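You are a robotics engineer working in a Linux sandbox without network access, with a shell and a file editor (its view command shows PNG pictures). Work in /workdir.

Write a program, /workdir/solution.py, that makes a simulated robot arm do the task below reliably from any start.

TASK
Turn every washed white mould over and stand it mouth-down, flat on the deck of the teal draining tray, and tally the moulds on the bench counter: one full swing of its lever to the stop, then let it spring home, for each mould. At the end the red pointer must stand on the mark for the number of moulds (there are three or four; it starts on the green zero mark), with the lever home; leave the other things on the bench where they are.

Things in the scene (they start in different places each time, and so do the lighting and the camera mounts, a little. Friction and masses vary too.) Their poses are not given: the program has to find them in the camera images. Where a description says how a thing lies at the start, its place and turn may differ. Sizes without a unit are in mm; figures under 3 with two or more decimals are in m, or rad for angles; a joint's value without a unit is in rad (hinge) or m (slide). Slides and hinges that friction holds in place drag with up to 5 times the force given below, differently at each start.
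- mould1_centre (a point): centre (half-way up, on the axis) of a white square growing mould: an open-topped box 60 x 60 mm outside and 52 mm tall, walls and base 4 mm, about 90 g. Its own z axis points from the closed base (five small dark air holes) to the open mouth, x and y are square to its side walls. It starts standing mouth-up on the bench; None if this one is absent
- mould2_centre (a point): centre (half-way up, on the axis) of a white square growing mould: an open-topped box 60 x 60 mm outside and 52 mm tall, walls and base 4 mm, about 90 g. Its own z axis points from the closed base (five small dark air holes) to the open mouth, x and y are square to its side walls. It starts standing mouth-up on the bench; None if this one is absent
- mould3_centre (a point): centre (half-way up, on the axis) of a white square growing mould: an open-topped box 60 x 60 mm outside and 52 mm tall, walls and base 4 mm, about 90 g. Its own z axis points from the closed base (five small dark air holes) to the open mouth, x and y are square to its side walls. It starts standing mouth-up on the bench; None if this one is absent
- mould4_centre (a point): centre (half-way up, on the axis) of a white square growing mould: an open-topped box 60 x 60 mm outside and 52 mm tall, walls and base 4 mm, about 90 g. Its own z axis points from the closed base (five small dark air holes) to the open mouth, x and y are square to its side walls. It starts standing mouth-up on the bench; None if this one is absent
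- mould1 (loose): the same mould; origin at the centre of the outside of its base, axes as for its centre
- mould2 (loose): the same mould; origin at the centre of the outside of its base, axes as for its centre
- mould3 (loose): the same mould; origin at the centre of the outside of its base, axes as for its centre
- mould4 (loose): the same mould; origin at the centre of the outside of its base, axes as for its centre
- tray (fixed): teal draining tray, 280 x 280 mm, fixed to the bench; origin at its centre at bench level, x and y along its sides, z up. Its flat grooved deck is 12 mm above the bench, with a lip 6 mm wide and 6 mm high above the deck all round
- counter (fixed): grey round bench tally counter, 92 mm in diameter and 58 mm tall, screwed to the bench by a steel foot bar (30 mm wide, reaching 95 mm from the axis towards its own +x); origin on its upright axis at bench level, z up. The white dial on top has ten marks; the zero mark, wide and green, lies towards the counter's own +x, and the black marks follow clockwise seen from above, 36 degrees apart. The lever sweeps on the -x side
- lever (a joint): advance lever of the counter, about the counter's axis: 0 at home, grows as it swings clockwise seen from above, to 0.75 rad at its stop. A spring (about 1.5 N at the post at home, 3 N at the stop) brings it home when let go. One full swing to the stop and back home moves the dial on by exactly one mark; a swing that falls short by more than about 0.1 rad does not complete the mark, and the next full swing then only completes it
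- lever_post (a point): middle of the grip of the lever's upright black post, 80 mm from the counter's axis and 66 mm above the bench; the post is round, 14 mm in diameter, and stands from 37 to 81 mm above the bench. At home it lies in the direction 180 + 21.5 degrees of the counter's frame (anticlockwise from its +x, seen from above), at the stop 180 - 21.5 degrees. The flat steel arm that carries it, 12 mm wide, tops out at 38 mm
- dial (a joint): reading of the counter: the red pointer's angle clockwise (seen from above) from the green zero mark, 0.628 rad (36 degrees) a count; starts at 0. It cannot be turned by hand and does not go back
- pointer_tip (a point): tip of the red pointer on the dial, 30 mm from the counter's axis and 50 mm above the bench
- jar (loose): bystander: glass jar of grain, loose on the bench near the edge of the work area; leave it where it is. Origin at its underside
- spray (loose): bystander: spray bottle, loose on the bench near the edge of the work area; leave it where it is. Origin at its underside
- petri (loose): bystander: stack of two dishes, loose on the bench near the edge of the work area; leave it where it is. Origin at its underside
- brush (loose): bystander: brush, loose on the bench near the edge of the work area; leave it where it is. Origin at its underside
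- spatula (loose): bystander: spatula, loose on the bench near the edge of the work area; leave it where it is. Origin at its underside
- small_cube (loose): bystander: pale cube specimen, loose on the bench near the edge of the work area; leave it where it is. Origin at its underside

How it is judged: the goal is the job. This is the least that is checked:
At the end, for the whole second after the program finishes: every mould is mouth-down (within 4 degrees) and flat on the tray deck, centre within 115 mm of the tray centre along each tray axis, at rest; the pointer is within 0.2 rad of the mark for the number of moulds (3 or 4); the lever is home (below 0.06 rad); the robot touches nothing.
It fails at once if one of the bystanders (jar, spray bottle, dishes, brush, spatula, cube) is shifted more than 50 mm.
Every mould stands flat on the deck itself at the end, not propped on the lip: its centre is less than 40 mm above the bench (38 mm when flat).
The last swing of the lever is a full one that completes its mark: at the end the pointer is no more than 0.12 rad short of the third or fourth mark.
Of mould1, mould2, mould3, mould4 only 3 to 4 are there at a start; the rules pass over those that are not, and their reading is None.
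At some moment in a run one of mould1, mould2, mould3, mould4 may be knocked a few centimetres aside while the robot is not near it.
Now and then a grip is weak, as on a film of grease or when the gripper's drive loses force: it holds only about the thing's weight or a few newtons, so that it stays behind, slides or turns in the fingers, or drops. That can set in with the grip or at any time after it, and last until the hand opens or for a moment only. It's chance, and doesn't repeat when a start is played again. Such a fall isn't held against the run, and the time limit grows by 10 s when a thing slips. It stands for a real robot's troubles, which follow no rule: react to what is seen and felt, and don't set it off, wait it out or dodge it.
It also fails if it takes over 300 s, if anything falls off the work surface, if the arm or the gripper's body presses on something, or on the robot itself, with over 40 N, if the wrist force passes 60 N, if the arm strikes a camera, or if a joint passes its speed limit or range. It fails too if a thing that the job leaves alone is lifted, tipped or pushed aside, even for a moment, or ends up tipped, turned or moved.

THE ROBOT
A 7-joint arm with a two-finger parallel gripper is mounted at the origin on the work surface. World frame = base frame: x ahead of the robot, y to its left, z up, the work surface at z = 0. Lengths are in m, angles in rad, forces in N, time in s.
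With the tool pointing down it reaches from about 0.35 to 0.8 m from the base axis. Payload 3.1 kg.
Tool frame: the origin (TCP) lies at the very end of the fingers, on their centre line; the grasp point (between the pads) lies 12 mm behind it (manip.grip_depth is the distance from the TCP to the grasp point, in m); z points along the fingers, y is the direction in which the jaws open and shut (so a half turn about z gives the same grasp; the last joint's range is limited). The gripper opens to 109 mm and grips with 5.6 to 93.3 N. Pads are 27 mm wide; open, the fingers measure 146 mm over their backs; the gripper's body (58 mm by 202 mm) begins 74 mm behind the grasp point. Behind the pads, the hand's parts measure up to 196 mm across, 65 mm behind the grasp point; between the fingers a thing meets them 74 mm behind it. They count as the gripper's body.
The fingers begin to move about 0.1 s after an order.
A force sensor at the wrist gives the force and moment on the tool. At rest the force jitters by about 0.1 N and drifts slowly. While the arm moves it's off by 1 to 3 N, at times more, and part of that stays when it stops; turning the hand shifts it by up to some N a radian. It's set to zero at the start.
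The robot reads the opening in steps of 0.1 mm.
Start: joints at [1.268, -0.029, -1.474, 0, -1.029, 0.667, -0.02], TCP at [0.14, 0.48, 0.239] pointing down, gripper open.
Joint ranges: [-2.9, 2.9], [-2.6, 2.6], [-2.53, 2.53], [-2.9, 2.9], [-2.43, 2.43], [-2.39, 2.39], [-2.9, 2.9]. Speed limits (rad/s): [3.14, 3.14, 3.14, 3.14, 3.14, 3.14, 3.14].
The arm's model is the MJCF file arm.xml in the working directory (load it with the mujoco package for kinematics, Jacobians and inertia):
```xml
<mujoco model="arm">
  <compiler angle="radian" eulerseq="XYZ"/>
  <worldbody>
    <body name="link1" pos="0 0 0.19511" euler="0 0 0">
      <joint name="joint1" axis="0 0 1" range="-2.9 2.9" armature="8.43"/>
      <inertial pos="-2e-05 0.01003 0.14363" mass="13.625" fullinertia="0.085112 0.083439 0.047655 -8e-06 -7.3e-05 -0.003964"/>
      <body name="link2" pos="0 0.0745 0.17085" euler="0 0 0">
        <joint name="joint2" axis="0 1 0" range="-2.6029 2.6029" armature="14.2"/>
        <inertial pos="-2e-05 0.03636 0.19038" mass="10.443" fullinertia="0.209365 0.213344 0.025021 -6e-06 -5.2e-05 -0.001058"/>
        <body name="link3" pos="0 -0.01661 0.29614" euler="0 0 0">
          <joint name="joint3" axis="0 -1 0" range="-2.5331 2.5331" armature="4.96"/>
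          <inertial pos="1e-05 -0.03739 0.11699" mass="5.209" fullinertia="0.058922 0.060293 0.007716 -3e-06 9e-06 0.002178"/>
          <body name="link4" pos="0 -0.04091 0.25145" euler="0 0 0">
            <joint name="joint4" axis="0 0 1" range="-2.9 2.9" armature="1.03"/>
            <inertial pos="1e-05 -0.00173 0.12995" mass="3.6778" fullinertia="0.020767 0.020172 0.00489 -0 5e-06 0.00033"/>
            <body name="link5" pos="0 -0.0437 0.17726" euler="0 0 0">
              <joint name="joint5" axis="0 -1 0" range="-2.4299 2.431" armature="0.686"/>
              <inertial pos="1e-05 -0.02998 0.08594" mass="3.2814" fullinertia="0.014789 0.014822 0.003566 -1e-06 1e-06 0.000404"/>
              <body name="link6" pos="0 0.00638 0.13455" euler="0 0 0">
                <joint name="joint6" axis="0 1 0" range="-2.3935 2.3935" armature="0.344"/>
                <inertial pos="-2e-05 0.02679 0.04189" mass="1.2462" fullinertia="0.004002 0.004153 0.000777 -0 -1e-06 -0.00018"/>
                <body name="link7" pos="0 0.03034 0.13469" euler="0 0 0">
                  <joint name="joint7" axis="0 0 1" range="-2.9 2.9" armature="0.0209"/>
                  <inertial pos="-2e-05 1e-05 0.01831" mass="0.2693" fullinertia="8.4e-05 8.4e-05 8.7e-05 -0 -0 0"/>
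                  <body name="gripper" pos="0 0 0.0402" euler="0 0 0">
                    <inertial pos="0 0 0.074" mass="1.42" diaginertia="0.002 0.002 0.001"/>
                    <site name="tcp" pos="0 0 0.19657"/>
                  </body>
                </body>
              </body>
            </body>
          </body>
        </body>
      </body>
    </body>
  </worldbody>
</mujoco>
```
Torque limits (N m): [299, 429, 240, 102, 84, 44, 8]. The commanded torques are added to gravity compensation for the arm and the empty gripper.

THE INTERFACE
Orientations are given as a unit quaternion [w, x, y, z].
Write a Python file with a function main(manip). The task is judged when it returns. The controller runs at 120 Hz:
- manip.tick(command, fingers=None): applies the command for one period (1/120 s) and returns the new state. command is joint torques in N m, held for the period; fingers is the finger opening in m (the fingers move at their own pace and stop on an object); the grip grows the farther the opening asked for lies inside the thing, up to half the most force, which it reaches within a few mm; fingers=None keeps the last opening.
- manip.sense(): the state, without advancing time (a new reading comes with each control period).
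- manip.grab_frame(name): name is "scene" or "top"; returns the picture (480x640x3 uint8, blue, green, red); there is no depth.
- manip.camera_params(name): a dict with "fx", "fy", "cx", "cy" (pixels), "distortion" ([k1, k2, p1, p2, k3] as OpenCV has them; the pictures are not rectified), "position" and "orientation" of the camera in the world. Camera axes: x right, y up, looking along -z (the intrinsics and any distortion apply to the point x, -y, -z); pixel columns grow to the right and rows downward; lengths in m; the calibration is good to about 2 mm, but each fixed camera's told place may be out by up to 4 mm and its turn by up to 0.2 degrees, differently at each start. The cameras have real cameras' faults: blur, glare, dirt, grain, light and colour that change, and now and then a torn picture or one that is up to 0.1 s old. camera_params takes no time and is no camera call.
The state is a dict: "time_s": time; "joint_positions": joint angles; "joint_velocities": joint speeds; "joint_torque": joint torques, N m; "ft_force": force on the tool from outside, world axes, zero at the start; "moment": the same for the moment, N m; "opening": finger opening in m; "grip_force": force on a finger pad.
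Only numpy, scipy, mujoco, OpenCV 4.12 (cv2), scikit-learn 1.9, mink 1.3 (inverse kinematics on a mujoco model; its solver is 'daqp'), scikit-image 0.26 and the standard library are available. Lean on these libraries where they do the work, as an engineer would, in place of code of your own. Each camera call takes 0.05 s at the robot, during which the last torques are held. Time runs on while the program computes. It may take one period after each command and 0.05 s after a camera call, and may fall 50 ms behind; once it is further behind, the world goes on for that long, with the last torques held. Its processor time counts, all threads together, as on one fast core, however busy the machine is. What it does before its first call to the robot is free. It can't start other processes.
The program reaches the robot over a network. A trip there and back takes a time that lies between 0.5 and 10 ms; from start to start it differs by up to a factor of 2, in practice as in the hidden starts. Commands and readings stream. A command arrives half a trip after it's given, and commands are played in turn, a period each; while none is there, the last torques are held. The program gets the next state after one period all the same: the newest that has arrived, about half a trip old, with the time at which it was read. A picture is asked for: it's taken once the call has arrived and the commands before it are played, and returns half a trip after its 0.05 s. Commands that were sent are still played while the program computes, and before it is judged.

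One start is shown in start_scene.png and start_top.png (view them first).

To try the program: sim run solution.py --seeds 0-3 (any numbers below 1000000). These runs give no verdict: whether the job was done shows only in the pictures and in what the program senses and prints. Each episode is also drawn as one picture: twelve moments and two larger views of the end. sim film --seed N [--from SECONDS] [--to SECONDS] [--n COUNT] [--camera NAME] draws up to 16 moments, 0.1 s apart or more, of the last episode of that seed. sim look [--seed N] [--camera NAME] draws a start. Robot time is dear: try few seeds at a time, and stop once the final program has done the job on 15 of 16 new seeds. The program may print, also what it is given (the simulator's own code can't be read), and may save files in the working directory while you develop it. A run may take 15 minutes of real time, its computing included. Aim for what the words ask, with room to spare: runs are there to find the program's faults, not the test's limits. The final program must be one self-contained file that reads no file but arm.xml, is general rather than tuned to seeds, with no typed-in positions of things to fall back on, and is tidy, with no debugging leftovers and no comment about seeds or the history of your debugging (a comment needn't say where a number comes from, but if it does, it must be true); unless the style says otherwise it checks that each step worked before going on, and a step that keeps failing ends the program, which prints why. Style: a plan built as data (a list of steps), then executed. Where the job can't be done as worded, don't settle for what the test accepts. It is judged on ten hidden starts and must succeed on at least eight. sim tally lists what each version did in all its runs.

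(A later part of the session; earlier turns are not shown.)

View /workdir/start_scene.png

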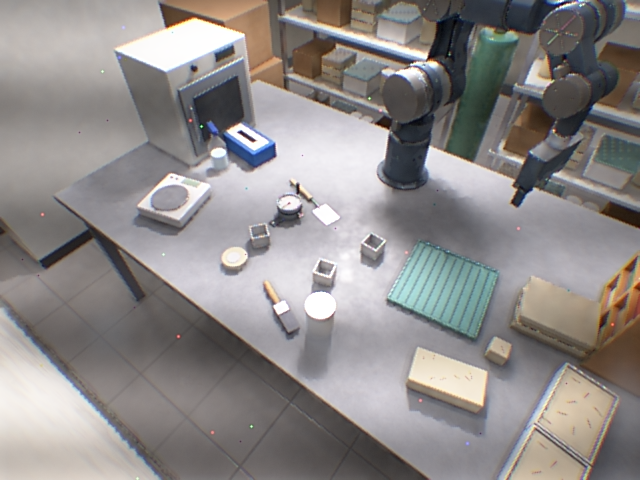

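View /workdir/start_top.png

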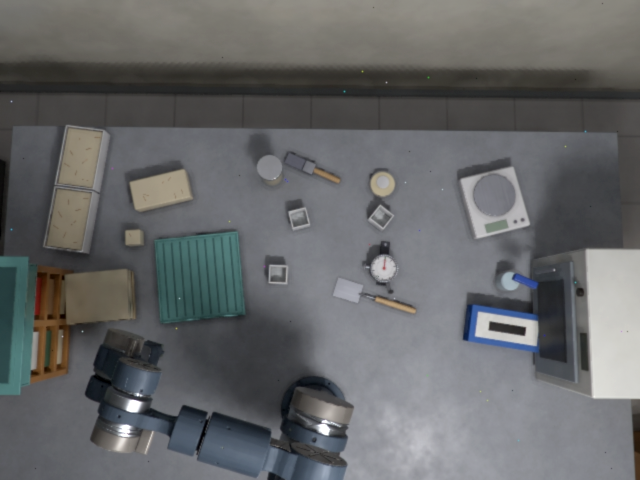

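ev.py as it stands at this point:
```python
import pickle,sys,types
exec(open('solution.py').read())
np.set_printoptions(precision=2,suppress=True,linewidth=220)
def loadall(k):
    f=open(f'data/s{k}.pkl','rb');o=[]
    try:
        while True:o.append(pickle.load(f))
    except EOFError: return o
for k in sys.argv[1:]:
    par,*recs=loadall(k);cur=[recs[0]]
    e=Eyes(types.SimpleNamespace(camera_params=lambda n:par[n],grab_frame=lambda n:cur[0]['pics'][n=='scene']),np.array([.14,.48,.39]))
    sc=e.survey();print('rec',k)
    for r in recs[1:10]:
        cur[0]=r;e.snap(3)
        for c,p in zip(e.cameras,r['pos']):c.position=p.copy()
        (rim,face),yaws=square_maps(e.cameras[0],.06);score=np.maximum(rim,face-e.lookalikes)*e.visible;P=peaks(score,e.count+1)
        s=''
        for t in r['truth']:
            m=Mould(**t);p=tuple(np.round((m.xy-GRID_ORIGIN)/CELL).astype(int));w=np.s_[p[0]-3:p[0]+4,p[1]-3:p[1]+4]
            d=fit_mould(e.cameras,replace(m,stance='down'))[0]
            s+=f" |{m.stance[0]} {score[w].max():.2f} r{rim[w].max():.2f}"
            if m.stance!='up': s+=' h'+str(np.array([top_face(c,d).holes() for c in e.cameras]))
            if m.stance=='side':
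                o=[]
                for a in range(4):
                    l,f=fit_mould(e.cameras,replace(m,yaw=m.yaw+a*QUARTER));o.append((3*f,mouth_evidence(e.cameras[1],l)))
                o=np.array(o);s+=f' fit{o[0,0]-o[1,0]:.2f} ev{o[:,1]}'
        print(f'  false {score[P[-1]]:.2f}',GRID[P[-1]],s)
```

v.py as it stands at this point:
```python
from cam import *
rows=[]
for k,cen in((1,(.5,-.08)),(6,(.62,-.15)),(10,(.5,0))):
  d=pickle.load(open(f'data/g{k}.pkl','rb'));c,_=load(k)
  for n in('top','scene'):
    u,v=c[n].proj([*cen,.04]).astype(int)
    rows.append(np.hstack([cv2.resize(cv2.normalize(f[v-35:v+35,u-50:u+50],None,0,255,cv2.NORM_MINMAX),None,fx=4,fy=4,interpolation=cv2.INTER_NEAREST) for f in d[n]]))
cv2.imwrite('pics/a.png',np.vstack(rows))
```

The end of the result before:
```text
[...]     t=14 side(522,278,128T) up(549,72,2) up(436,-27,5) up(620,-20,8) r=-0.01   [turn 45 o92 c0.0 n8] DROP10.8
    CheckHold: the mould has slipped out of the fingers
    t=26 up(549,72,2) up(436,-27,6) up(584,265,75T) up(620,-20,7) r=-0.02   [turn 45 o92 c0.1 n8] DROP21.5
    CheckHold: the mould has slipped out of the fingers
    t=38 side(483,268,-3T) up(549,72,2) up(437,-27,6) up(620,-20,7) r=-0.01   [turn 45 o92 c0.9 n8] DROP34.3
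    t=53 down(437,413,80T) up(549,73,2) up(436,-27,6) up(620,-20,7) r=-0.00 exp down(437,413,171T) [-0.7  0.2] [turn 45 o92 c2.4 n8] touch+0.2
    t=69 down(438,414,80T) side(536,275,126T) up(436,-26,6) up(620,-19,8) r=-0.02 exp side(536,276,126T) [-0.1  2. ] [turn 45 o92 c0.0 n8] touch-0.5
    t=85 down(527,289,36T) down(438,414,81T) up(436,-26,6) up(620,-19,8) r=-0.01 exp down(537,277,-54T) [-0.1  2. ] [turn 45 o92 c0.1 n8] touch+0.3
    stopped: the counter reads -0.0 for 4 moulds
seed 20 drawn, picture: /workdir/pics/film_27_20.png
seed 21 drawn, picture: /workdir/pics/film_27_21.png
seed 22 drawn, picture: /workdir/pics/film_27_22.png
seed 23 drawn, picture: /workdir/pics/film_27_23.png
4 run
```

```bash
cd /workdir; cat > df.py <<'E'
import pickle,cv2,numpy as np
ims=[]
for k in (2,3,4,5,6,7,8,9,10):
    f=open(f'data/s{k}.pkl','rb');o=[]
    try:
        while True:o.append(pickle.load(f))
    except EOFError: pass
    a,b=[np.log(r['pics'][0].astype(np.float32).mean(2)+15) for r in(o[1],o[-1])];d=b-a;d-=cv2.GaussianBlur(d,(0,0),8)
    ims.append(cv2.resize(np.clip(128+d*300,0,255).astype(np.uint8)[130:350,110:520],None,fx=1.5,fy=1.5))
cv2.imwrite('pics/a.png',np.vstack([np.hstack(ims[i:i+3]) for i in(0,3,6)]))
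E
python df.py; sed -n 1,520p solution.py
```

```bash
cd /workdir; sed -n '521,$p' solution.py
```

View /workdir/pics/a.png

```text
"""Turn the moulds over onto the draining tray and tally them on the bench counter.

The hand cannot get under a mould, so each one is turned in two quarter turns: it is gripped
with the hand leaning one way and set down with the hand leaning the other way.

The job is a list of goals (see build_plan). A goal that the cameras do not show as met is
expanded into a list of steps, the steps are executed, and the cameras look again.
"""
from dataclasses import dataclass, field, replace
from itertools import product

import cv2
import mink
import mujoco
import numpy as np
from scipy import ndimage, optimize
from scipy.interpolate import CubicSpline
from scipy.spatial.transform import Rotation

# Things (m, rad).
MOULD_WIDTH, MOULD_HEIGHT, MOULD_WALL = 0.060, 0.052, 0.004
MOULD_HALF = np.array([MOULD_WIDTH, MOULD_WIDTH, MOULD_HEIGHT]) / 2
TRAY_HALF, DECK_Z, LIP_WIDTH, LIP_Z = 0.140, 0.012, 0.006, 0.018
COUNTER_RADIUS, COUNTER_Z, DIAL_Z, MARK = 0.046, 0.058, 0.050, np.radians(36)
LEVER_RADIUS, LEVER_HOME, LEVER_SWING = 0.080, np.radians(201.5), 0.75
POST_RADIUS, POST_Z = 0.007, 0.081
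JAR_RADIUS, JAR_Z = 0.042, 0.122
DISH_RADIUS, DISH_Z = 0.044, 0.030
HANDLE_Z, TOOL_HEAD, TOOL_HEAD_Z = 0.022, (0.115, 0.050), 0.020
CLUTTER_Z = 0.055

# Robot.
DT = 1 / 120
GRIP_DEPTH = 0.0115
FINGER_THICKNESS, PAD_WIDTH = 0.0185, 0.027
CARRY_Z = 0.145  # height of the grasp point between one place and the next
QUARTER = np.pi / 2
UP = np.array([0.0, 0.0, 1.0])


class StepFailed(Exception):
    """A step did not have its effect; the goal may be tried again after a fresh look."""

    def __init__(self, reason, recovery=()):
        super().__init__(reason)
        self.recovery = recovery  # steps to run in place of the remaining ones


class GiveUp(Exception):
    """The job cannot be carried on."""


def heading(angle):
    """Horizontal unit vector(s) at the given angle from the x axis."""
    return np.stack([np.cos(angle), np.sin(angle), np.zeros_like(angle)], axis=-1)


def azimuth(vector):
    return np.arctan2(vector[1], vector[0])


def wrap(angle, period=2 * np.pi):
    return (angle + period / 2) % period - period / 2


def yawed(angle):
    c, s = np.cos(angle), np.sin(angle)
    return np.array([[c, -s, 0.0], [s, c, 0.0], [0.0, 0.0, 1.0]])


def level(xy, z):
    return np.array([xy[0], xy[1], z])


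# ---------------------------------------------------------------------------- the scene

@dataclass
class Mould:
    """A mould at rest. One that lies on its side has its mouth towards `yaw`."""
    xy: np.ndarray
    yaw: float
    stance: str  # "up", "side" or "down"
    floor: float  # height of what it stands on

    @property
    def half(self):
        """Half sizes along `yaw`, across it and upwards."""
        return MOULD_HALF[::-1] if self.stance == "side" else MOULD_HALF

    @property
    def centre(self):
        return level(self.xy, self.floor + self.half[2])


@dataclass
class Tray:
    xy: np.ndarray
    yaw: float

    def spot(self, local):
        return self.xy + yawed(self.yaw)[:2, :2] @ local

    def offset(self, xy):
        """Distance of a point from the centre, along the tray axis on which it is largest."""
        return np.abs((xy - self.xy) @ yawed(self.yaw)[:2, :2]).max(axis=-1)


@dataclass
class Counter:
    xy: np.ndarray
    yaw: float

    def post(self, swing):
        """Where the lever's post stands at the given swing, and the way it moves there."""
        angle = self.yaw + LEVER_HOME - swing
        return self.xy + LEVER_RADIUS * heading(angle)[:2], angle - np.pi / 2


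@dataclass
class Scene:
    tray: Tray
    counter: Counter
    clutter: np.ndarray  # points on everything that has to be left alone
    moulds: list
    reading: float = 0.0  # of the counter, in marks
    spare_spots: list = field(default_factory=list)  # bench places where a mould has stood

    def drained(self, mould):
        """Mouth-down on the deck, with every corner well clear of the lip."""
        reach = self.tray.offset(rectangle(mould.xy, mould.yaw, mould.half)).max()
        return mould.stance == "down" and reach < TRAY_HALF - LIP_WIDTH - 0.007


def prism_points(outline, top, spacing=0.005):
    """Points on the walls of an upright prism with the given outline."""
    ring = np.vstack([np.linspace(a, b, int(np.linalg.norm(b - a) / spacing) + 1, endpoint=False)
                      for a, b in zip(outline, np.roll(outline, -1, axis=0))])
    return np.vstack([np.c_[ring, np.full(len(ring), z)] for z in np.arange(top, 0.005, -0.015)])


def rectangle(xy, yaw, half):
    corners = np.array([[1, 1], [-1, 1], [-1, -1], [1, -1]]) * np.asarray(half)[:2]
    return xy + corners @ yawed(yaw)[:2, :2].T


def circle(xy, radius):
    return xy + radius * heading(np.linspace(0, 2 * np.pi, 24, endpoint=False))[:, :2]


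def mould_points(mould):
    return prism_points(rectangle(mould.xy, mould.yaw, mould.half), mould.floor + 2 * mould.half[2])


# ---------------------------------------------------------------------------- vision

# Pictures are resampled onto level planes, on this grid over the area in front of the robot.
CELL = 0.002
GRID_ORIGIN = np.array([0.16, -0.62])
GRID = GRID_ORIGIN + CELL * np.moveaxis(np.indices((380, 620)), 0, -1)


class Camera:
    CHANNELS = np.array([[0.2, 0.3, 0.5]])  # red sets white off best against teal

    def __init__(self, name, params):
        self.name = name
        self.focal = np.array([params["fx"], params["fy"]])
        self.centre = np.array([params["cx"], params["cy"]])
        self.distortion = params["distortion"]
        self.position = np.array(params["position"], float)
        self.axes = Rotation.from_quat(params["orientation"], scalar_first=True).as_matrix() * [1, -1, -1]
        self.picture = self.grey = None

    def take(self, frames):
        """Merge frames into one picture; the extremes are left out, and a torn frame with them."""
        self.picture = np.sort(frames, axis=0)[1:-1].mean(axis=0, dtype=np.float32)
        self.grey = cv2.transform(np.log(self.picture + 15), self.CHANNELS)

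    def project(self, points):
        """Pixel coordinates of an array of points of any shape (much faster than cv2.projectPoints)."""
        local = (points - self.position) @ self.axes
        x, y = local[..., 0] / local[..., 2], local[..., 1] / local[..., 2]
        k1, k2, p1, p2, k3 = self.distortion
        r2 = x * x + y * y
        gain = 1 + r2 * (k1 + r2 * (k2 + r2 * k3))
        bent = [x * gain + 2 * p1 * x * y + p2 * (r2 + 2 * x * x),
                y * gain + 2 * p2 * x * y + p1 * (r2 + 2 * y * y)]
        return np.stack(bent, axis=-1) * self.focal + self.centre

    def plane(self, z):
        """Logarithm of the colours on the grid, for things at height z."""
        pixels = self.project(np.dstack([GRID, np.full(GRID.shape[:2], z)])).astype(np.float32)
        colours = cv2.remap(self.picture, pixels, None, cv2.INTER_CUBIC, borderMode=cv2.BORDER_REPLICATE)
        return np.log(np.maximum(colours, 0) + 15)

    def brightness(self, z):
        return cv2.transform(self.plane(z), self.CHANNELS)

    def shade(self, points):
        """Logarithm of the brightness at points."""
        return ndimage.map_coordinates(self.grey, np.moveaxis(self.project(points), -1, 0)[::-1], order=1)


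def blur(image, metres):
    return cv2.GaussianBlur(image, (0, 0), metres / CELL)


def sample(image, xy):
    return ndimage.map_coordinates(image, np.moveaxis((xy - GRID_ORIGIN) / CELL, -1, 0), order=1, mode="nearest")


def shifted(image, offset):
    """The map whose value at each place is that of `image` at the place plus `offset`."""
    move = np.array([[1, 0, -offset[1] / CELL], [0, 1, -offset[0] / CELL]])
    return cv2.warpAffine(image, move, image.shape[::-1], borderMode=cv2.BORDER_REPLICATE)


def peak(score):
    return np.unravel_index(np.argmax(score), score.shape)


def within(xy, radius):
    return np.hypot(GRID[..., 0] - xy[0], GRID[..., 1] - xy[1]) < radius


def blobs(mask, least_area):
    """(centre, yaw of the long side, half sizes) of the boxes round a mask's blobs, largest first."""
    mask = cv2.morphologyEx(mask.astype(np.uint8), cv2.MORPH_OPEN, np.ones((4, 4), np.uint8))
    contours = cv2.findContours(mask, cv2.RETR_EXTERNAL, cv2.CHAIN_APPROX_SIMPLE)[0]
    boxes = []
    for contour in sorted(contours, key=cv2.contourArea, reverse=True):
        if cv2.contourArea(contour) * CELL ** 2 > least_area:
            corners = GRID_ORIGIN + CELL * cv2.boxPoints(cv2.minAreaRect(contour))[:, ::-1]
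            short, long = sorted(np.diff(corners[:3], axis=0), key=np.linalg.norm)
            boxes.append((corners.mean(axis=0), azimuth(long), np.linalg.norm([long, short], axis=1) / 2))
    return boxes


def tealness(camera, z):
    """0 for the bench's colour, 1 for the tray's."""
    colours = blur(camera.plane(z), 0.003)
    teal = colours[..., 1] - colours[..., 2]
    bench, tray = np.percentile(teal, [50, 97])
    return (teal - bench) / (tray - bench)


def find_tray(camera):
    for xy, yaw, half in blobs(tealness(camera, LIP_Z) > 0.4, 0.05):
        if np.abs(half - TRAY_HALF).max() < 0.012:
            return Tray(xy, yaw)
    raise StepFailed("the tray is not to be seen")


def redness(colours):
    """High for red, not for orange or grey."""
    blue, green, red = cv2.split(colours - np.median(colours[::4, ::4], axis=(0, 1)))
    return blur(red - green - np.abs(green - blue), 0.0015)


def fit_pointer(red, xy):
    """Hub position and direction of the counter's pointer, from a guess of the former."""
    hub, shaft = circle(np.zeros(2), 0.003), np.linspace(0.008, 0.026, 10)[:, None]

    def misfit(p):
        return -sample(red, p[:2] + hub).mean() - sample(red, p[:2] + shaft * heading(p[2])[:2]).mean()

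    angle = min(np.radians(np.arange(0, 360, 5)), key=lambda a: misfit(np.r_[xy, a]))
    best = polish(misfit, np.r_[xy, angle], [0.002, 0.002, 0.1])[0]
    return best[:2], best[2]


def polish(cost, guess, steps):
    """Local minimum of `cost` and its value; `steps` are the scales of the unknowns."""
    n = len(guess)
    result = optimize.minimize(lambda u: cost(guess + u * steps), np.zeros(n), method="Nelder-Mead",
                               options={"initial_simplex": np.eye(n + 1, n), "xatol": 0.1, "fatol": 1.0})
    return guess + result.x * steps, result.fun


def find_counter(camera):
    """The counter is a red hub amid a disc that is brighter than its rim; the pointer is on zero."""
    red, bright = redness(camera.plane(DIAL_Z)), blur(camera.brightness(DIAL_Z), 0.002)
    disc = np.mean([np.tanh((shifted(bright, 0.026 * d) - shifted(bright, 0.048 * d)) / 0.15)
                    for d in circle(np.zeros(2), 1.0)[::2]], axis=0)
    score = np.maximum(disc, 0) ** 2 * blur(red, 0.002)
    if disc[peak(score)] < 0.5:
        raise StepFailed("the counter is not to be seen")
    return Counter(*fit_pointer(red, GRID[peak(score)]))


def read_counter(camera, counter):
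    """The pointer's reading in marks, from -1 to 9."""
    angle = fit_pointer(redness(camera.plane(DIAL_Z)), counter.xy)[1]
    return ((counter.yaw - angle) / MARK + 1) % 10 - 1


def find_disc(cameras, radius, z, excluded):
    """Centre of the level disc whose edge shows best in all cameras."""
    score = 0.0
    for camera in cameras:
        gx, gy = np.gradient(blur(camera.brightness(z), 0.0015))
        xx, xy, yy = (blur(a, 0.002) for a in (gx * gx, gx * gy, gy * gy))
        cos2, sin2 = np.array([xx - yy, 2 * xy]) / (xx + yy + 1.5e-4)
        for dx, dy in circle(np.zeros(2), 1.0).tolist():
            score += shifted((dx * dx - dy * dy) * cos2 + 2 * dx * dy * sin2, (radius * dx, radius * dy))
    return GRID[peak(np.where(excluded, -np.inf, score))]


def find_clutter(cameras, counter):
    """Points on the counter, the jar, the dishes and whatever is of wood or cream colour."""
    elsewhere = within(counter.xy, 0.08)
    shapes = [(circle(counter.xy, COUNTER_RADIUS), COUNTER_Z),
              (circle(counter.post(0.0)[0], POST_RADIUS), POST_Z),
              (circle(find_disc(cameras, JAR_RADIUS, JAR_Z, elsewhere), JAR_RADIUS), JAR_Z)]
    dishes = find_disc(cameras, DISH_RADIUS, DISH_Z, elsewhere)
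    shapes.append((circle(dishes, DISH_RADIUS), DISH_Z))
    colours = blur(cameras[0].plane(HANDLE_Z), 0.002)
    warm = colours[..., 2] - colours[..., 0]
    texture = blur(np.hypot(*np.gradient(colours[..., 1])), 0.008)
    for xy, yaw, half in blobs((warm - np.median(warm) > 0.16) & ~elsewhere & ~within(dishes, 0.055), 6e-4):
        if half[1] < 0.016 < half[0] / 2:
            # A tool's handle. Its grey head is at the end beyond which the bench is not plain.
            shapes.append((rectangle(xy, yaw, half), HANDLE_Z))
            ends = np.outer([-1, 1], heading(yaw)[:2])
            busy = np.array([sample(texture, xy + (half[0] + 0.03) * end) for end in ends[:, None]]).ravel()
            for end in ends[busy > busy.max() / 2]:
                head = xy + (half[0] + TOOL_HEAD[0] / 2) * end
                shapes.append((rectangle(head, yaw, np.array(TOOL_HEAD) / 2), TOOL_HEAD_Z))
        else:
            shapes.append((rectangle(xy, yaw, half), CLUTTER_Z))
    return np.vstack([prism_points(*shape) for shape in shapes])


def square_maps(camera, z):
    """For every place, how well a mould's rim and how well a closed face of one fit there.

    Returns (scores, yaws), each of them a pair of maps: the rim's first, then the face's.
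    """
    bright = blur(camera.brightness(z), 0.001)
    yaws = np.radians(np.arange(0, 90, 10))
    scores = np.zeros((len(yaws), 2) + bright.shape, np.float32)
    for (rim, face), yaw in zip(scores, yaws):
        for normal in heading(np.array([yaw, yaw + np.pi / 2]))[:, :2]:
            stroke = np.zeros((25, 25), np.float32)
            tip = np.round(16 * 10 * np.array([normal[0], -normal[1]])).astype(int)
            cv2.line(stroke, 16 * 12 - tip, 16 * 12 + tip, 1.0, shift=4)
            line = cv2.filter2D(bright, -1, stroke / stroke.sum())
            beside = np.maximum(shifted(line, 0.007 * normal), shifted(line, -0.007 * normal))
            ridge = np.tanh((line - beside) / 0.08)
            for out in (normal, -normal):
                rim += shifted(ridge, 0.028 * out) / 4
                face += np.tanh((shifted(line, 0.023 * out) - shifted(line, 0.034 * out)) / 0.15) / 4
    # A mould is not teal, and a closed face is plain but for its air holes.
    filled = cv2.morphologyEx(bright, cv2.MORPH_CLOSE, np.ones((6, 6)))
    variance = cv2.blur(filled ** 2, (17, 17)) - cv2.blur(filled, (17, 17)) ** 2
    best = scores.max(axis=0) - np.clip(blur(tealness(camera, z), 0.008) - 0.5, 0, 1)
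    best[1] -= np.clip(4 * np.sqrt(np.abs(variance)) - 0.2, 0, 1)
    return best, yaws[scores.argmax(axis=0)]


def peaks(score, count):
    """The highest places of a map that are a mould's width apart."""
    score, found = score.copy(), []
    for _ in range(count):
        found.append(peak(score))
        score[within(GRID[found[-1]], MOULD_HEIGHT)] = -np.inf
    return found


class Face:
    """A flat face of a mould as one camera sees it; the measures are 1 for clear, 0 for absent."""
    SIDES = np.array([[1, 0], [0, 1], [-1, 0], [0, -1]])
    ALONG = np.linspace(-0.7, 0.7, 9)[:, None, None] * np.roll(SIDES, -1, axis=0)
    HOLES = 0.014 * np.array([[0, 0], [1, 1], [1, -1], [-1, 1], [-1, -1]])

    def __init__(self, camera, centre, axes, half):
        self.camera, self.centre, self.axes, self.half = camera, centre, axes, half

    def shade(self, local):
        return self.camera.shade(self.centre + local @ self.axes)

    def bands(self, *insets):
        """Mean brightness along each of the four sides, at the given distances inside the edge."""
        local = (self.SIDES + self.ALONG) * self.half - np.reshape(insets, (-1, 1, 1, 1)) * self.SIDES
        return self.shade(local).mean(axis=1)

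    def edge(self):
        inside, outside = self.bands(0.002, -0.002)
        return np.tanh((inside - outside) / 0.2).mean()

    def rim(self):
        inside, wall, outside = self.bands(0.007, MOULD_WALL / 2, -0.003)
        return np.tanh((wall - inside) / 0.2).mean() / 2 + np.tanh((wall - outside) / 0.2).mean() / 2

    def hollow(self):
        inside, wall = self.bands(0.011, MOULD_WALL / 2)
        return np.tanh((wall - inside) / 0.15).mean()

    def holes(self):
        shades = self.shade(self.HOLES + 0.007 * np.vstack([[0, 0], self.SIDES])[:, None])
        return np.tanh((shades[1:].mean(axis=0) - shades[0]) / 0.1).mean()


def top_face(camera, mould):
    return Face(camera, mould.centre + mould.half[2] * UP, yawed(mould.yaw).T[:2], mould.half[:2])


def fit_mould(cameras, mould):
    """The mould moved to where its top face suits the pictures best, and how well it does."""
    def posed(p):
        return replace(mould, xy=p[:2], yaw=p[2])

    def misfit(p):
        faces = [top_face(camera, posed(p)) for camera in cameras]
        if mould.stance == "up":
            return -sum(face.rim() for face in faces)
        return -sum(face.edge() + (face.holes() if mould.stance == "down" else 0) for face in faces)

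    best, cost = polish(misfit, np.r_[mould.xy, mould.yaw], [0.003, 0.003, 0.08])
    return posed(best), -cost / len(cameras)


def mouth_evidence(camera, mould):
    """Support for a lying mould's mouth being towards its yaw, from the walls that face the camera."""
    evidence = 0.0
    for side in (0, 2):
        normal = heading(mould.yaw + side * np.pi / 2)
        sight = camera.position - mould.centre
        facing = normal @ sight / np.linalg.norm(sight)
        if facing > 0.1:
            centre, axes = mould.centre + mould.half[0] * normal, np.array([np.cross(UP, normal), UP])
            faces = [Face(camera, centre + nudge @ axes, axes, MOULD_HALF[:2])
                     for nudge in 0.002 * np.vstack([[0, 0], Face.SIDES])]
            mouth, base = max(f.hollow() for f in faces), max(f.holes() for f in faces)
            evidence += min(facing / 0.3, 1) * (mouth - base if side == 0 else base - max(mouth, 0))
    return evidence


def identify(cameras, rough, is_open, expected):
    """Stance and exact pose of the mould at a rough pose. `expected` only tips a close decision."""
    if is_open:
        return fit_mould(cameras, replace(rough, stance="up"))[0]
    down = fit_mould(cameras, replace(rough, stance="down"))[0]
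    if np.mean([top_face(camera, down).holes() for camera in cameras]) > 0.45:
        return down
    options = []
    for axis in (0, np.pi / 2):
        lying, fit = fit_mould(cameras, replace(rough, stance="side", yaw=rough.yaw + axis))
        for mould in (lying, replace(lying, yaw=lying.yaw + np.pi)):
            foreseen = any(m.stance == "side" and np.linalg.norm(m.xy - mould.xy) < 0.02
                           and abs(wrap(m.yaw - mould.yaw)) < 0.3 for m in expected)
            options.append((3 * fit + mouth_evidence(cameras[1], mould) + 0.5 * foreseen, mould))
    return max(options, key=lambda option: option[0])[1]


class Eyes:
    """Both cameras, kept in line with each other and with the arm."""

    def __init__(self, manip, hand):
        """`hand` is where the gripper's body is whenever pictures are taken."""
        self.manip = manip
        self.cameras = [Camera(name, manip.camera_params(name)) for name in ("top", "scene")]
        eye = self.cameras[0].position
        self.visible = ~within(eye + (hand - eye) * eye[2] / (eye[2] - hand[2]), 0.15)
        self.visible = ndimage.binary_erosion(self.visible, iterations=10)
        self.count = 0
        self.lookalikes = None  # how much the bench without moulds resembles a closed face
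        self.placed = None  # the mould just set down, as the arm knows it
        self.errors = []  # of the cameras against the arm, one for each mould set down

    def snap(self, frames):
        for camera in self.cameras:
            camera.take([self.manip.grab_frame(camera.name) for _ in range(frames)])

    def survey(self):
        """The first look: count the moulds, which are all mouth-up, and find everything else."""
        self.snap(7)
        top, side = self.cameras
        (rim, face), yaws = square_maps(top, MOULD_HEIGHT)
        places = [p for p in peaks(rim * self.visible, 4) if rim[p] > 0.65]
        if len(places) < 3:
            raise StepFailed(f"only {len(places)} moulds are to be seen")
        side_rim = square_maps(side, MOULD_HEIGHT)[0][0]
        offsets = CELL * (np.moveaxis(np.indices((25, 25)), 0, -1) - 12)
        apart = offsets[peak(blur(sum(sample(side_rim, GRID[p] + offsets) for p in places), CELL))]
        top.position[:2] += apart / 2
        side.position[:2] -= apart / 2
        moulds = [fit_mould(self.cameras, Mould(GRID[p] + apart / 2, yaws[0][p], "up", 0.0))[0] for p in places]
        for p in places:
            face[within(GRID[p], 0.07)] = 0
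        self.lookalikes = np.maximum(cv2.dilate(face, np.ones((11, 11))) - 0.3, 0)
        self.count = len(moulds)
        counter = find_counter(top)
        return Scene(find_tray(top), counter, find_clutter(self.cameras, counter), moulds,
                     spare_spots=[m.xy for m in moulds])

    def look(self, scene):
        """The scene with the moulds as they stand now and the counter's present reading."""
        self.snap(5)
        (rim, face), yaws = square_maps(self.cameras[0], MOULD_WIDTH)
        score = np.maximum(rim, face - self.lookalikes) * self.visible
        expected = scene.moulds + ([self.placed] if self.placed else [])
        moulds = []
        for p in peaks(score, self.count):
            if score[p] > 0.5:
                is_open = rim[p[0] - 2:p[0] + 3, p[1] - 2:p[1] + 3].max() > 0.7
                floor = DECK_Z if scene.tray.offset(GRID[p]) < TRAY_HALF else 0.0
                rough = Mould(GRID[p], yaws[0 if is_open else 1][p], "up", floor)
                moulds.append(identify(self.cameras, rough, is_open, expected))
        scene = replace(scene, moulds=moulds, reading=read_counter(self.cameras[0], scene.counter))
        self.recalibrate(scene)
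        return scene

    def recalibrate(self, scene):
        """Shift cameras and scene so that moulds are seen where the arm has put them."""
        placed, self.placed = self.placed, None
        for mould in scene.moulds:
            if placed and mould.stance == placed.stance and np.linalg.norm(mould.xy - placed.xy) < 0.01:
                applied = np.median(self.errors, axis=0) if self.errors else 0.0
                self.errors.append(applied + placed.xy - mould.xy)
```

```text
                shift = np.median(self.errors, axis=0) - applied
                for camera in self.cameras:
                    camera.position[:2] += shift
                for thing in [scene.tray, scene.counter, *scene.moulds]:
                    thing.xy = thing.xy + shift
                scene.clutter[:, :2] += shift
                return


# ---------------------------------------------------------------------------- the arm

def hand_frame(towards, tilt):
    """Tool axes for fingers that point `tilt` from straight down, towards an azimuth."""
    z = heading(towards) * np.sin(tilt) - UP * np.cos(tilt)
    y = heading(towards + np.pi / 2)
    return np.column_stack([np.cross(y, z), y, z])


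class Kinematics:
    """Joint angles and joint paths for poses of the grasp point."""
    LOWER = np.array([-1.9, -0.7, -2.35, -1.6, -1.7, -0.8, -2.75])
    UPPER = np.array([1.9, 1.4, -0.45, 1.6, 0.3, 1.8, 2.75])
    SIDE_REACH = 0.64  # keeps the wrist off the tall equipment at either end of the bench

    def __init__(self):
        spec = mujoco.MjSpec.from_file("arm.xml")
        spec.body("gripper").add_site(name="grasp", pos=spec.site("tcp").pos - GRIP_DEPTH * UP)
        spec.option.gravity = np.zeros(3)  # the robot compensates for it
        self.model = spec.compile()
        self.config = mink.Configuration(self.model)
        self.pose_task = mink.FrameTask("grasp", "site", 1.0, 0.4, lm_damping=0.05)
        self.point_task = mink.FrameTask("grasp", "site", 1.0, 0.0)
        self.posture = mink.PostureTask(self.model, [0, 0.01, 0.01, 0.02, 0.02, 0.01, 0])

    def pose(self, q):
        self.config.update(q)
        site = self.config.data.site("grasp")
        return site.xpos.copy(), site.xmat.reshape(3, 3).copy()

    def _iterate(self, q, point, frame, tasks, count):
        self.config.update(q)
        tasks[0].set_target(mink.SE3.from_rotation_and_translation(mink.SO3.from_matrix(frame), point))
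        for _ in range(count):
            step = mink.solve_ik(self.config, tasks, 1.0, "daqp", damping=1e-5, limits=[])
            self.config.integrate_inplace(step, 1.0)
        return self.config.q

    def nearest(self, q, point, frame):
        return self._iterate(q, point, frame, [self.pose_task], 4)

    def solve(self, point, frame):
        """An elbow-up solution well away from limits and singularities, or None.

        The last joint is left in -pi..pi and not checked: a half turn of it gives the same grasp.
        """
        wrist = point - 0.36 * frame[:, 2]
        if abs(wrist[1]) > self.SIDE_REACH:
            return None
        sideways = np.cross(heading(azimuth(point)), frame[:, 2])[2]
        roll = 0.75 * np.copysign(np.hypot(*frame[:2, 2]) / np.sin(np.pi / 4), sideways)
        q = np.array([azimuth(wrist), 0.5, -1.6, roll, -0.85, 0.6, 0.0])
        twist = self.pose(q)[1].T @ frame
        q[6] = np.arctan2(twist[1, 0] - twist[0, 1], twist[0, 0] + twist[1, 1])
        self.posture.set_target(q)
        q = self.nearest(self._iterate(q, point, frame, [self.pose_task, self.posture], 8), point, frame)
        q[6] = wrap(q[6])
        reached = np.abs(self.pose_task.compute_error(self.config)).max() < 5e-4
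        agility = np.linalg.svd(self.config.get_frame_jacobian("grasp", "site"), compute_uv=False)[-1]
        in_range = np.all((q > self.LOWER)[:6] & (q < self.UPPER)[:6])
        return q if reached and in_range and agility > 0.07 else None

    def track(self, q, poses):
        """Joint waypoints from q through closely spaced poses."""
        waypoints = [q]
        for point, frame in poses:
            waypoints.append(self.nearest(waypoints[-1], point, frame))
        return np.array(waypoints)

    def vertical(self, q, z):
        point, frame = self.pose(q)
        return self.track(q, [(level(point, h), frame) for h in np.linspace(point[2], z, 6)[1:]])

    def crossing(self, start, end):
        """Joint waypoints that blend two postures while the grasp point goes straight."""
        points = np.linspace(self.pose(start)[0], self.pose(end)[0], 13)
        return np.array([self._iterate(q, point, np.eye(3), [self.point_task], 3)
                         for q, point in zip(np.linspace(start, end, 13), points)])


class Arm:
    """Joint servo that follows timed paths and keeps the newest sensor readings."""
    BANDWIDTH = 20.0
    JOINT_SPEED = np.array([1.2, 1.1, 1.2, 1.5, 1.5, 1.5, 2.0])

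    def __init__(self, manip, model):
        self.manip, self.model, self.data = manip, model, mujoco.MjData(model)
        self.state = manip.sense()
        self.target = np.array(self.state["joint_positions"])
        self.integral = np.zeros(7)
        self.fingers = None
        self.force = np.zeros(3)

    def _servo(self, q, speed=0.0, acceleration=0.0):
        self.target = q
        error = q - self.state["joint_positions"]
        w = self.BANDWIDTH
        self.integral = np.clip(self.integral + 3.0 * error * DT, -0.02, 0.02)
        self.data.qpos, self.data.qvel = q, speed
        self.data.qacc = (acceleration + w * w * (error + self.integral)
                          + 2 * w * (speed - self.state["joint_velocities"]))
        mujoco.mj_inverse(self.model, self.data)
        self.state = self.manip.tick(self.data.qfrc_inverse.copy(), self.fingers)
        self.force += 0.4 * (self.state["ft_force"] - self.force)

    def hold(self, seconds):
        for _ in range(round(seconds / DT)):
            self._servo(self.target)

    def settle(self):
        """Stand still for a moment and return the force reading, as a zero for what comes next."""
        self.hold(0.1)
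        readings = []
        for _ in range(round(0.25 / DT)):
            self.hold(DT)
            readings.append(self.force.copy())
        return np.mean(readings, axis=0)

    def follow(self, waypoints, seconds, ramp=0.5, stop=None):
        """Run along evenly spaced waypoints in `seconds` plus `ramp`, or slower if the joints need it.

        Ramps of half a second or more keep the arm, which rings at about 4 Hz, quiet.
        Returns the share of the path covered, which is below 1 if `stop` came true on the way.
        """
        path = CubicSpline(np.linspace(0, 1, len(waypoints)), waypoints)
        slope = np.abs(path(np.linspace(0, 1, 30), 1)).max(axis=0)
        seconds = max(seconds, (slope / self.JOINT_SPEED).max(), 0.2)
        rate = np.convolve(np.ones(round(seconds / DT)), np.hanning(round(ramp / DT)))
        share = np.cumsum(rate) / rate.sum()
        q = path(share)
        speed = np.gradient(q, DT, axis=0)
        for k, command in enumerate(zip(q, speed, np.gradient(speed, DT, axis=0))):
            self._servo(*command)
            if stop and stop():
                return min(share[k], 0.999)
        return 1.0

    def give_way(self):
        """Stop pressing: make the place where the arm is its target."""
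        self.target = np.array(self.state["joint_positions"])

    def resume(self):
        """Take the servo up again smoothly after a spell of looking or computing."""
        self.state = self.manip.tick(np.zeros(7))
        self.give_way()
        self.integral[:] = 0


# ---------------------------------------------------------------------------- steps

def slide(robot, z, speed, stop=None):
    """Move straight up or down; True if `stop` cut the move short."""
    seconds = abs(z - robot.height) / speed
    return robot.arm.follow(robot.kin.vertical(robot.arm.target, z), seconds, stop=stop) < 1


def feel_down(robot, z, speed, limit):
    """Move down to z unless a force of `limit` is met first; True if it was."""
    arm = robot.arm
    free = arm.settle()
    touched = slide(robot, z, speed, lambda: np.linalg.norm(arm.force - free) > limit)
    if touched:
        arm.give_way()
    arm.hold(0.1)
    return touched


@dataclass
class Travel:
    """Cross to a posture, setting the fingers to `opening` on the way."""
    posture: np.ndarray
    opening: float = None

    def run(self, robot):
        arm = robot.arm
        arm.fingers = self.opening or arm.fingers
        arm.follow(robot.kin.crossing(arm.target, self.posture), 0.8, ramp=0.8)
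        if np.abs(arm.state["joint_positions"] - self.posture).max() > 0.05:
            raise GiveUp("the arm does not follow its path")


@dataclass
class Descend:
    """Lower the open fingers, which should touch nothing."""
    z: float

    def run(self, robot):
        if feel_down(robot, self.z, 0.06, 8):
            raise StepFailed("the fingers came down on something", [Rise()])


@dataclass
class Grip:
    width: float

    def run(self, robot):
        arm = robot.arm
        opening, free = arm.fingers, arm.force.copy()
        arm.fingers = self.width - 0.025
        for _ in range(round(0.65 / DT)):
            arm.hold(DT)
            if np.linalg.norm(arm.force - free) > 15:
                arm.give_way()
        if abs(arm.state["opening"] - self.width) > 0.01:
            raise StepFailed(f"no proper grip (fingers {1000 * arm.state['opening']:.0f} mm apart)",
                             [Release(opening), Rise()])


class Rise:
    def run(self, robot):
        slide(robot, CARRY_Z, 0.2)


class CheckHold:
    def run(self, robot):
        if robot.arm.state["opening"] < robot.arm.fingers + 0.005:
            raise StepFailed("the mould has slipped out of the fingers")


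@dataclass
class SetDown:
    """Lower the mould until it is felt to touch, which is expected with the grasp point at `z`.

    A touch far too high means that the place is taken; the steps `instead` are run then.
    """
    z: float
    result: Mould
    instead: list = None

    def run(self, robot):
        touched = feel_down(robot, self.z - 0.018, 0.05, 6)
        early = robot.height - self.z
        if early > 0.025 and self.instead:
            raise StepFailed(f"touched down {1000 * early:.0f} mm too high", self.instead)
        if touched and abs(early) < 0.01:
            robot.eyes.placed = self.result


@dataclass
class Release:
    opening: float

    def run(self, robot):
        arm = robot.arm
        arm.fingers = max(self.opening, arm.state["opening"] + 0.015)
        arm.hold(0.45)
        if arm.state["opening"] < self.opening - 0.005:
            arm.hold(1.0)
            if arm.state["opening"] < self.opening - 0.005:
                raise GiveUp("the fingers do not open")


@dataclass
class Swing:
    """Push the lever's post round with the inside of a finger until the stop is felt."""
    counter: Counter

    def run(self, robot):
        arm, kin = robot.arm, robot.kin
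        z = robot.height
        flipped = kin.pose(arm.target)[1][:, 1] @ heading(self.counter.post(0.0)[1]) < 0
        robot.stop_felt = False

        def arc(start, end):
            return kin.track(arm.target, [lever_pose(self.counter, swing, z, flipped)
                                          for swing in np.linspace(start, end, 9)[1:]])

        near, beyond = LEVER_SWING - 0.2, LEVER_SWING + 0.3
        push, free = heading(self.counter.post(LEVER_SWING)[1]), arm.settle()

        def blocked():
            return (free - arm.force) @ push > 11

        if arm.follow(arc(-LEVER_SLACK, near), 0.9, stop=blocked) < 1:
            arm.give_way()
            raise StepFailed("the lever stuck short of its stop", [Rise()])
        share = arm.follow(arc(near, beyond), 2.0, stop=blocked)
        arm.give_way()
        arm.hold(0.3)
        if share == 1:
            raise StepFailed("the lever's stop was not felt", [Rise()])
        robot.stop_felt = True
        # Ease off, so that the finger leaves the post against the spring alone.
        stop = near + share * (beyond - near)
        arm.follow(arc(stop, stop - 0.12), 0.2)


# ---------------------------------------------------------------------------- planning

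PICK_TILTS = np.radians([45, 35, 55])
PICK_OPENINGS = (0.092, 0.082, 0.072)
PLACE_OPENING = 0.080
GRIP_OFFSET = 0.008  # of the grasp point from a mould's centre, upwards and towards the hand
AMPLE_ROOM, LEAST_ROOM = 0.014, 0.005
TRAY_SLOTS = 0.06 * np.array([[1, 1], [1, -1], [-1, 1], [-1, -1]])
SPARE_SLOTS = 0.075 * np.array(list(product([-1, -0.5, 0, 0.5, 1], repeat=2)))
LEVER_OPENING, LEVER_GRASP_Z = 0.050, 0.068
LEVER_LEAD = LEVER_OPENING / 2 - POST_RADIUS  # of the grasp point over the post that it pushes
LEVER_SLACK = LEVER_LEAD / LEVER_RADIUS


def room(obstacles, point, frame, opening):
    """Distance from the hand to the nearest of the obstacle points."""
    local = (obstacles[np.abs(obstacles - point).max(axis=1) < 0.22] - point) @ frame
    local[:, :2] = np.abs(local[:, :2])
    # One quadrant of each part, from corner to corner: finger, slide, body, wrist.
    parts = np.array([[[0, opening / 2, -0.065], [PAD_WIDTH / 2, opening / 2 + FINGER_THICKNESS, GRIP_DEPTH]],
                      [[0, 0, -0.074], [0.020, 0.098, -0.065]],
                      [[0, 0, -0.160], [0.029, 0.101, -0.074]],
                      [[0, 0, -0.300], [0.045, 0.045, -0.160]]])
    gaps = np.maximum(np.maximum(parts[:, :1] - local, local - parts[:, 1:]), 0)
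    return np.linalg.norm(gaps, axis=2).min(initial=1.0)


@dataclass
class Station:
    """The hand at a mould: `posture` is the arm's, straight above at carrying height."""
    mould: Mould
    point: np.ndarray
    towards: float
    tilt: float
    opening: float
    posture: np.ndarray
    cost: float

    @property
    def width(self):
        across = self.mould.half[:2] @ np.abs([np.sin(self.towards - self.mould.yaw),
                                               np.cos(self.towards - self.mould.yaw)])
        return 2 * across


def station(kin, obstacles, mould, towards, tilt, opening):
    """The station for this way of holding a mould, or None if there is no room or reach for it."""
    point = mould.centre + GRIP_OFFSET * (UP - np.sign(tilt) * heading(towards))
    frame = hand_frame(towards, tilt)
    space = min(room(obstacles, point + lift * UP, frame, opening) for lift in (0, 0.04))
    if space < LEAST_ROOM or kin.solve(point, frame) is None:
        return None
    posture = kin.solve(level(point, CARRY_Z), frame)
    if posture is None:
        return None
    cost = (1000 * max(AMPLE_ROOM - space, 0) + 100 * max(2 * AMPLE_ROOM - space, 0)
            + 3 * max(abs(posture[2] + 1.45) - 0.5, 0)
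            + (1.5 if abs(abs(tilt) - QUARTER / 2) > 0.01 else 0))
    return Station(mould, point, towards, tilt, opening, posture, cost)


def obstacles_for(scene, mould):
    lip = prism_points(rectangle(scene.tray.xy, scene.tray.yaw, [TRAY_HALF - LIP_WIDTH / 2] * 2), LIP_Z)
    return np.vstack([scene.clutter, lip] + [mould_points(m) for m in scene.moulds if m is not mould])


def picks(kin, scene, mould, turning):
    """Ways to grip a mould: for a quarter turn towards mouth-down, or just to move it."""
    obstacles = obstacles_for(scene, mould)
    sides = [0] if turning and mould.stance == "side" else range(4)
    tilts = PICK_TILTS if turning else np.radians([0, 25])
    for side, tilt, opening in product(sides, tilts, PICK_OPENINGS):
        found = station(kin, obstacles, mould, mould.yaw + side * QUARTER, tilt, opening)
        if found:
            yield replace(found, cost=found.cost + 250 * (PICK_OPENINGS[0] - opening))


def places(kin, scene, pick, turning, spots):
    """Ways to set a picked mould down on one of the spots, such that the work can go on from there."""
    obstacles = obstacles_for(scene, pick.mould)
    stance = {"up": "side", "side": "down"}[pick.mould.stance] if turning else pick.mould.stance
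    for xy, eighth in product(spots, range(8)):
        on_tray = scene.tray.offset(xy) < TRAY_HALF
        if stance == "down" and not on_tray:
            continue
        towards = scene.tray.yaw + eighth * QUARTER / 2
        yaw = towards if turning else towards + pick.mould.yaw - pick.towards
        result = Mould(xy, yaw, stance, DECK_Z if on_tray else 0.0)
        footprint = np.abs((obstacles - result.centre) @ yawed(yaw))[:, :2] - result.half[:2]
        if footprint.max(axis=1).min() < 0.015:
            continue
        found = station(kin, obstacles, result, towards, pick.tilt - QUARTER * turning, PLACE_OPENING)
        if not found:
            continue
        found.cost += 0.7 * (eighth % 2) + 3 * (not on_tray)
        if stance != "down":
            onward = station(kin, obstacles, result, yaw, PICK_TILTS[0], PICK_OPENINGS[0])
            if not onward:
                continue
            found.cost += onward.cost
        yield found


def half_turns(kin, *postures):
    """The postures as they are and with the hand half turned, as far as the last joint allows."""
    for extra in (0, np.pi):
        turned = [np.r_[q[:6], wrap(q[6] + extra)] for q in postures]
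        if all(abs(q[6]) < kin.UPPER[6] for q in turned):
            yield turned


def crossing_is_clear(kin, obstacles, start, end, opening):
    """Whether the hand, and a mould in it, keep their distance all the way."""
    return all(room(obstacles, point, frame, opening) > 0.018
               and np.linalg.norm(obstacles - point, axis=1).min() > MOULD_WIDTH
               for point, frame in map(kin.pose, kin.crossing(start, end)))


def transfer_steps(robot, scene, pick, turning, spots):
    """Steps that take a mould from `pick` to the best place for it, or None."""
    kin, options = robot.kin, []
    for place in places(kin, scene, pick, turning, spots):
        for above_pick, above_place in half_turns(kin, pick.posture, place.posture):
            swing = np.abs(above_place - above_pick)[:6].max()
            options.append((place.cost + 0.5 * swing + 0.3 * max(abs(above_pick[6]), abs(above_place[6])),
                            place, above_pick, above_place))
    obstacles = obstacles_for(scene, pick.mould)
    for _, place, above_pick, above_place in sorted(options, key=lambda option: option[0]):
        route = [robot.lookout(above_pick), above_pick, above_place, robot.lookout(above_place)]
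        if all(crossing_is_clear(kin, obstacles, a, b, pick.opening) for a, b in zip(route, route[1:])):
            put_back = [Rise(), CheckHold(), Travel(above_pick),
                        SetDown(pick.point[2], None), Release(pick.opening), Rise()]
            return [Travel(above_pick, pick.opening), Descend(pick.point[2]), Grip(pick.width),
                    Rise(), CheckHold(), Travel(above_place), CheckHold(),
                    SetDown(place.point[2], place.mould, put_back), Release(place.opening), Rise()]
    return None


def lever_pose(counter, swing, z, flipped=False):
    """Hand pose in which a finger holds the post at the given swing."""
    post, push = counter.post(max(swing, 0.0))
    point = post + (LEVER_LEAD + LEVER_RADIUS * min(swing, 0.0)) * heading(push)[:2]
    return level(point, z), hand_frame(push - QUARTER + np.pi * flipped, 0.0)


@dataclass
class Drain:
    """Goal: so many moulds stand mouth-down on the tray."""
    count: int
    tries = 8

    def met(self, robot, scene):
        return sum(map(scene.drained, scene.moulds)) >= self.count

    def steps(self, robot, scene):
        waiting = [m for m in scene.moulds if not scene.drained(m)]
        options = []
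        for mould in waiting:
            # Finish what is begun and clear the tray first; merely moving a mould is the last resort.
            rank = 20 * (mould.stance == "up" and mould.floor == 0)
            for turning in ([False] if mould.stance == "down" else [True, False]):
                detour = 30 * (not turning and mould.stance != "down")
                options += [(rank + detour + pick.cost, pick, turning)
                            for pick in picks(robot.kin, scene, mould, turning)]
        usual = [scene.tray.spot(slot) for slot in TRAY_SLOTS] + scene.spare_spots
        spare = [scene.tray.spot(slot) for slot in SPARE_SLOTS]
        for _, pick, turning in sorted(options, key=lambda option: option[0])[:10]:
            for spots in (usual, spare):
                steps = transfer_steps(robot, scene, pick, turning, spots)
                if steps:
                    return steps
        raise StepFailed("no mould can be gripped and set down clear of the other things")


@dataclass
class Tally:
    """Goal: the counter's pointer has reached this mark."""
    mark: int
    tries = 3

    def met(self, robot, scene):
        return scene.reading > self.mark - (0.4 if robot.stop_felt else 0.15)

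    def steps(self, robot, scene):
        posture = robot.kin.solve(*lever_pose(scene.counter, -LEVER_SLACK, CARRY_Z))
        if posture is None:
            raise GiveUp("the lever is out of reach")
        posture[6] = wrap(posture[6], np.pi)
        return [Travel(posture, LEVER_OPENING), Descend(LEVER_GRASP_Z), Swing(scene.counter), Rise()]


# ---------------------------------------------------------------------------- the job

class Robot:
    def __init__(self, manip):
        self.kin = Kinematics()
        self.arm = Arm(manip, self.kin.model)
        self.start = self.arm.target.copy()
        self.eyes = Eyes(manip, self.kin.pose(self.start)[0] + 0.14 * UP)
        self.stop_felt = False  # whether the lever's last swing was felt to reach the stop

    def lookout(self, posture):
        """The start posture hides nothing from the cameras; the last joint may stay as it is."""
        return np.r_[self.start[:6], posture[6]]

    @property
    def height(self):
        return self.kin.pose(self.arm.target)[0][2]

    def execute(self, steps):
        """Run the steps, or the recovery of one that fails, then get out of the cameras' way."""
        self.arm.resume()
        steps = list(steps)
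        while steps:
            step = steps.pop(0)
            try:
                step.run(self)
            except StepFailed as trouble:
                print(f"{type(step).__name__}: {trouble}")
                steps = list(trouble.recovery)
        Travel(self.lookout(self.arm.target)).run(self)
        self.arm.hold(0.15)


def build_plan(count):
    """The goals in order. The last one catches a mould that was knocked during the tally."""
    numbers = range(1, count + 1)
    return [Drain(n) for n in numbers] + [Tally(n) for n in numbers] + [Drain(count)]


def pursue(robot, scene, goal):
    for _ in range(goal.tries):
        if goal.met(robot, scene):
            return scene
        try:
            robot.execute(goal.steps(robot, scene))
        except StepFailed as trouble:
            print(f"{goal}: {trouble}")
        scene = robot.eyes.look(scene)
    if not goal.met(robot, scene):
        raise GiveUp(f"{goal} is still not met after {goal.tries} tries")
    return scene


def survey(robot):
    for _ in range(3):
        try:
            return robot.eyes.survey()
        except StepFailed as trouble:
            print(f"survey: {trouble}")
    raise GiveUp("the scene cannot be made out")


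def main(manip):
    robot = Robot(manip)
    try:
        scene = survey(robot)
        count = len(scene.moulds)
        for goal in build_plan(count):
            scene = pursue(robot, scene, goal)
        if round(scene.reading) != count:
            raise GiveUp(f"the counter reads {scene.reading:.1f} for {count} moulds")
        print(f"done: {count} moulds mouth-down on the tray, counter at {scene.reading:.2f}")
    except GiveUp as reason:
        print(f"stopped: {reason}")
```

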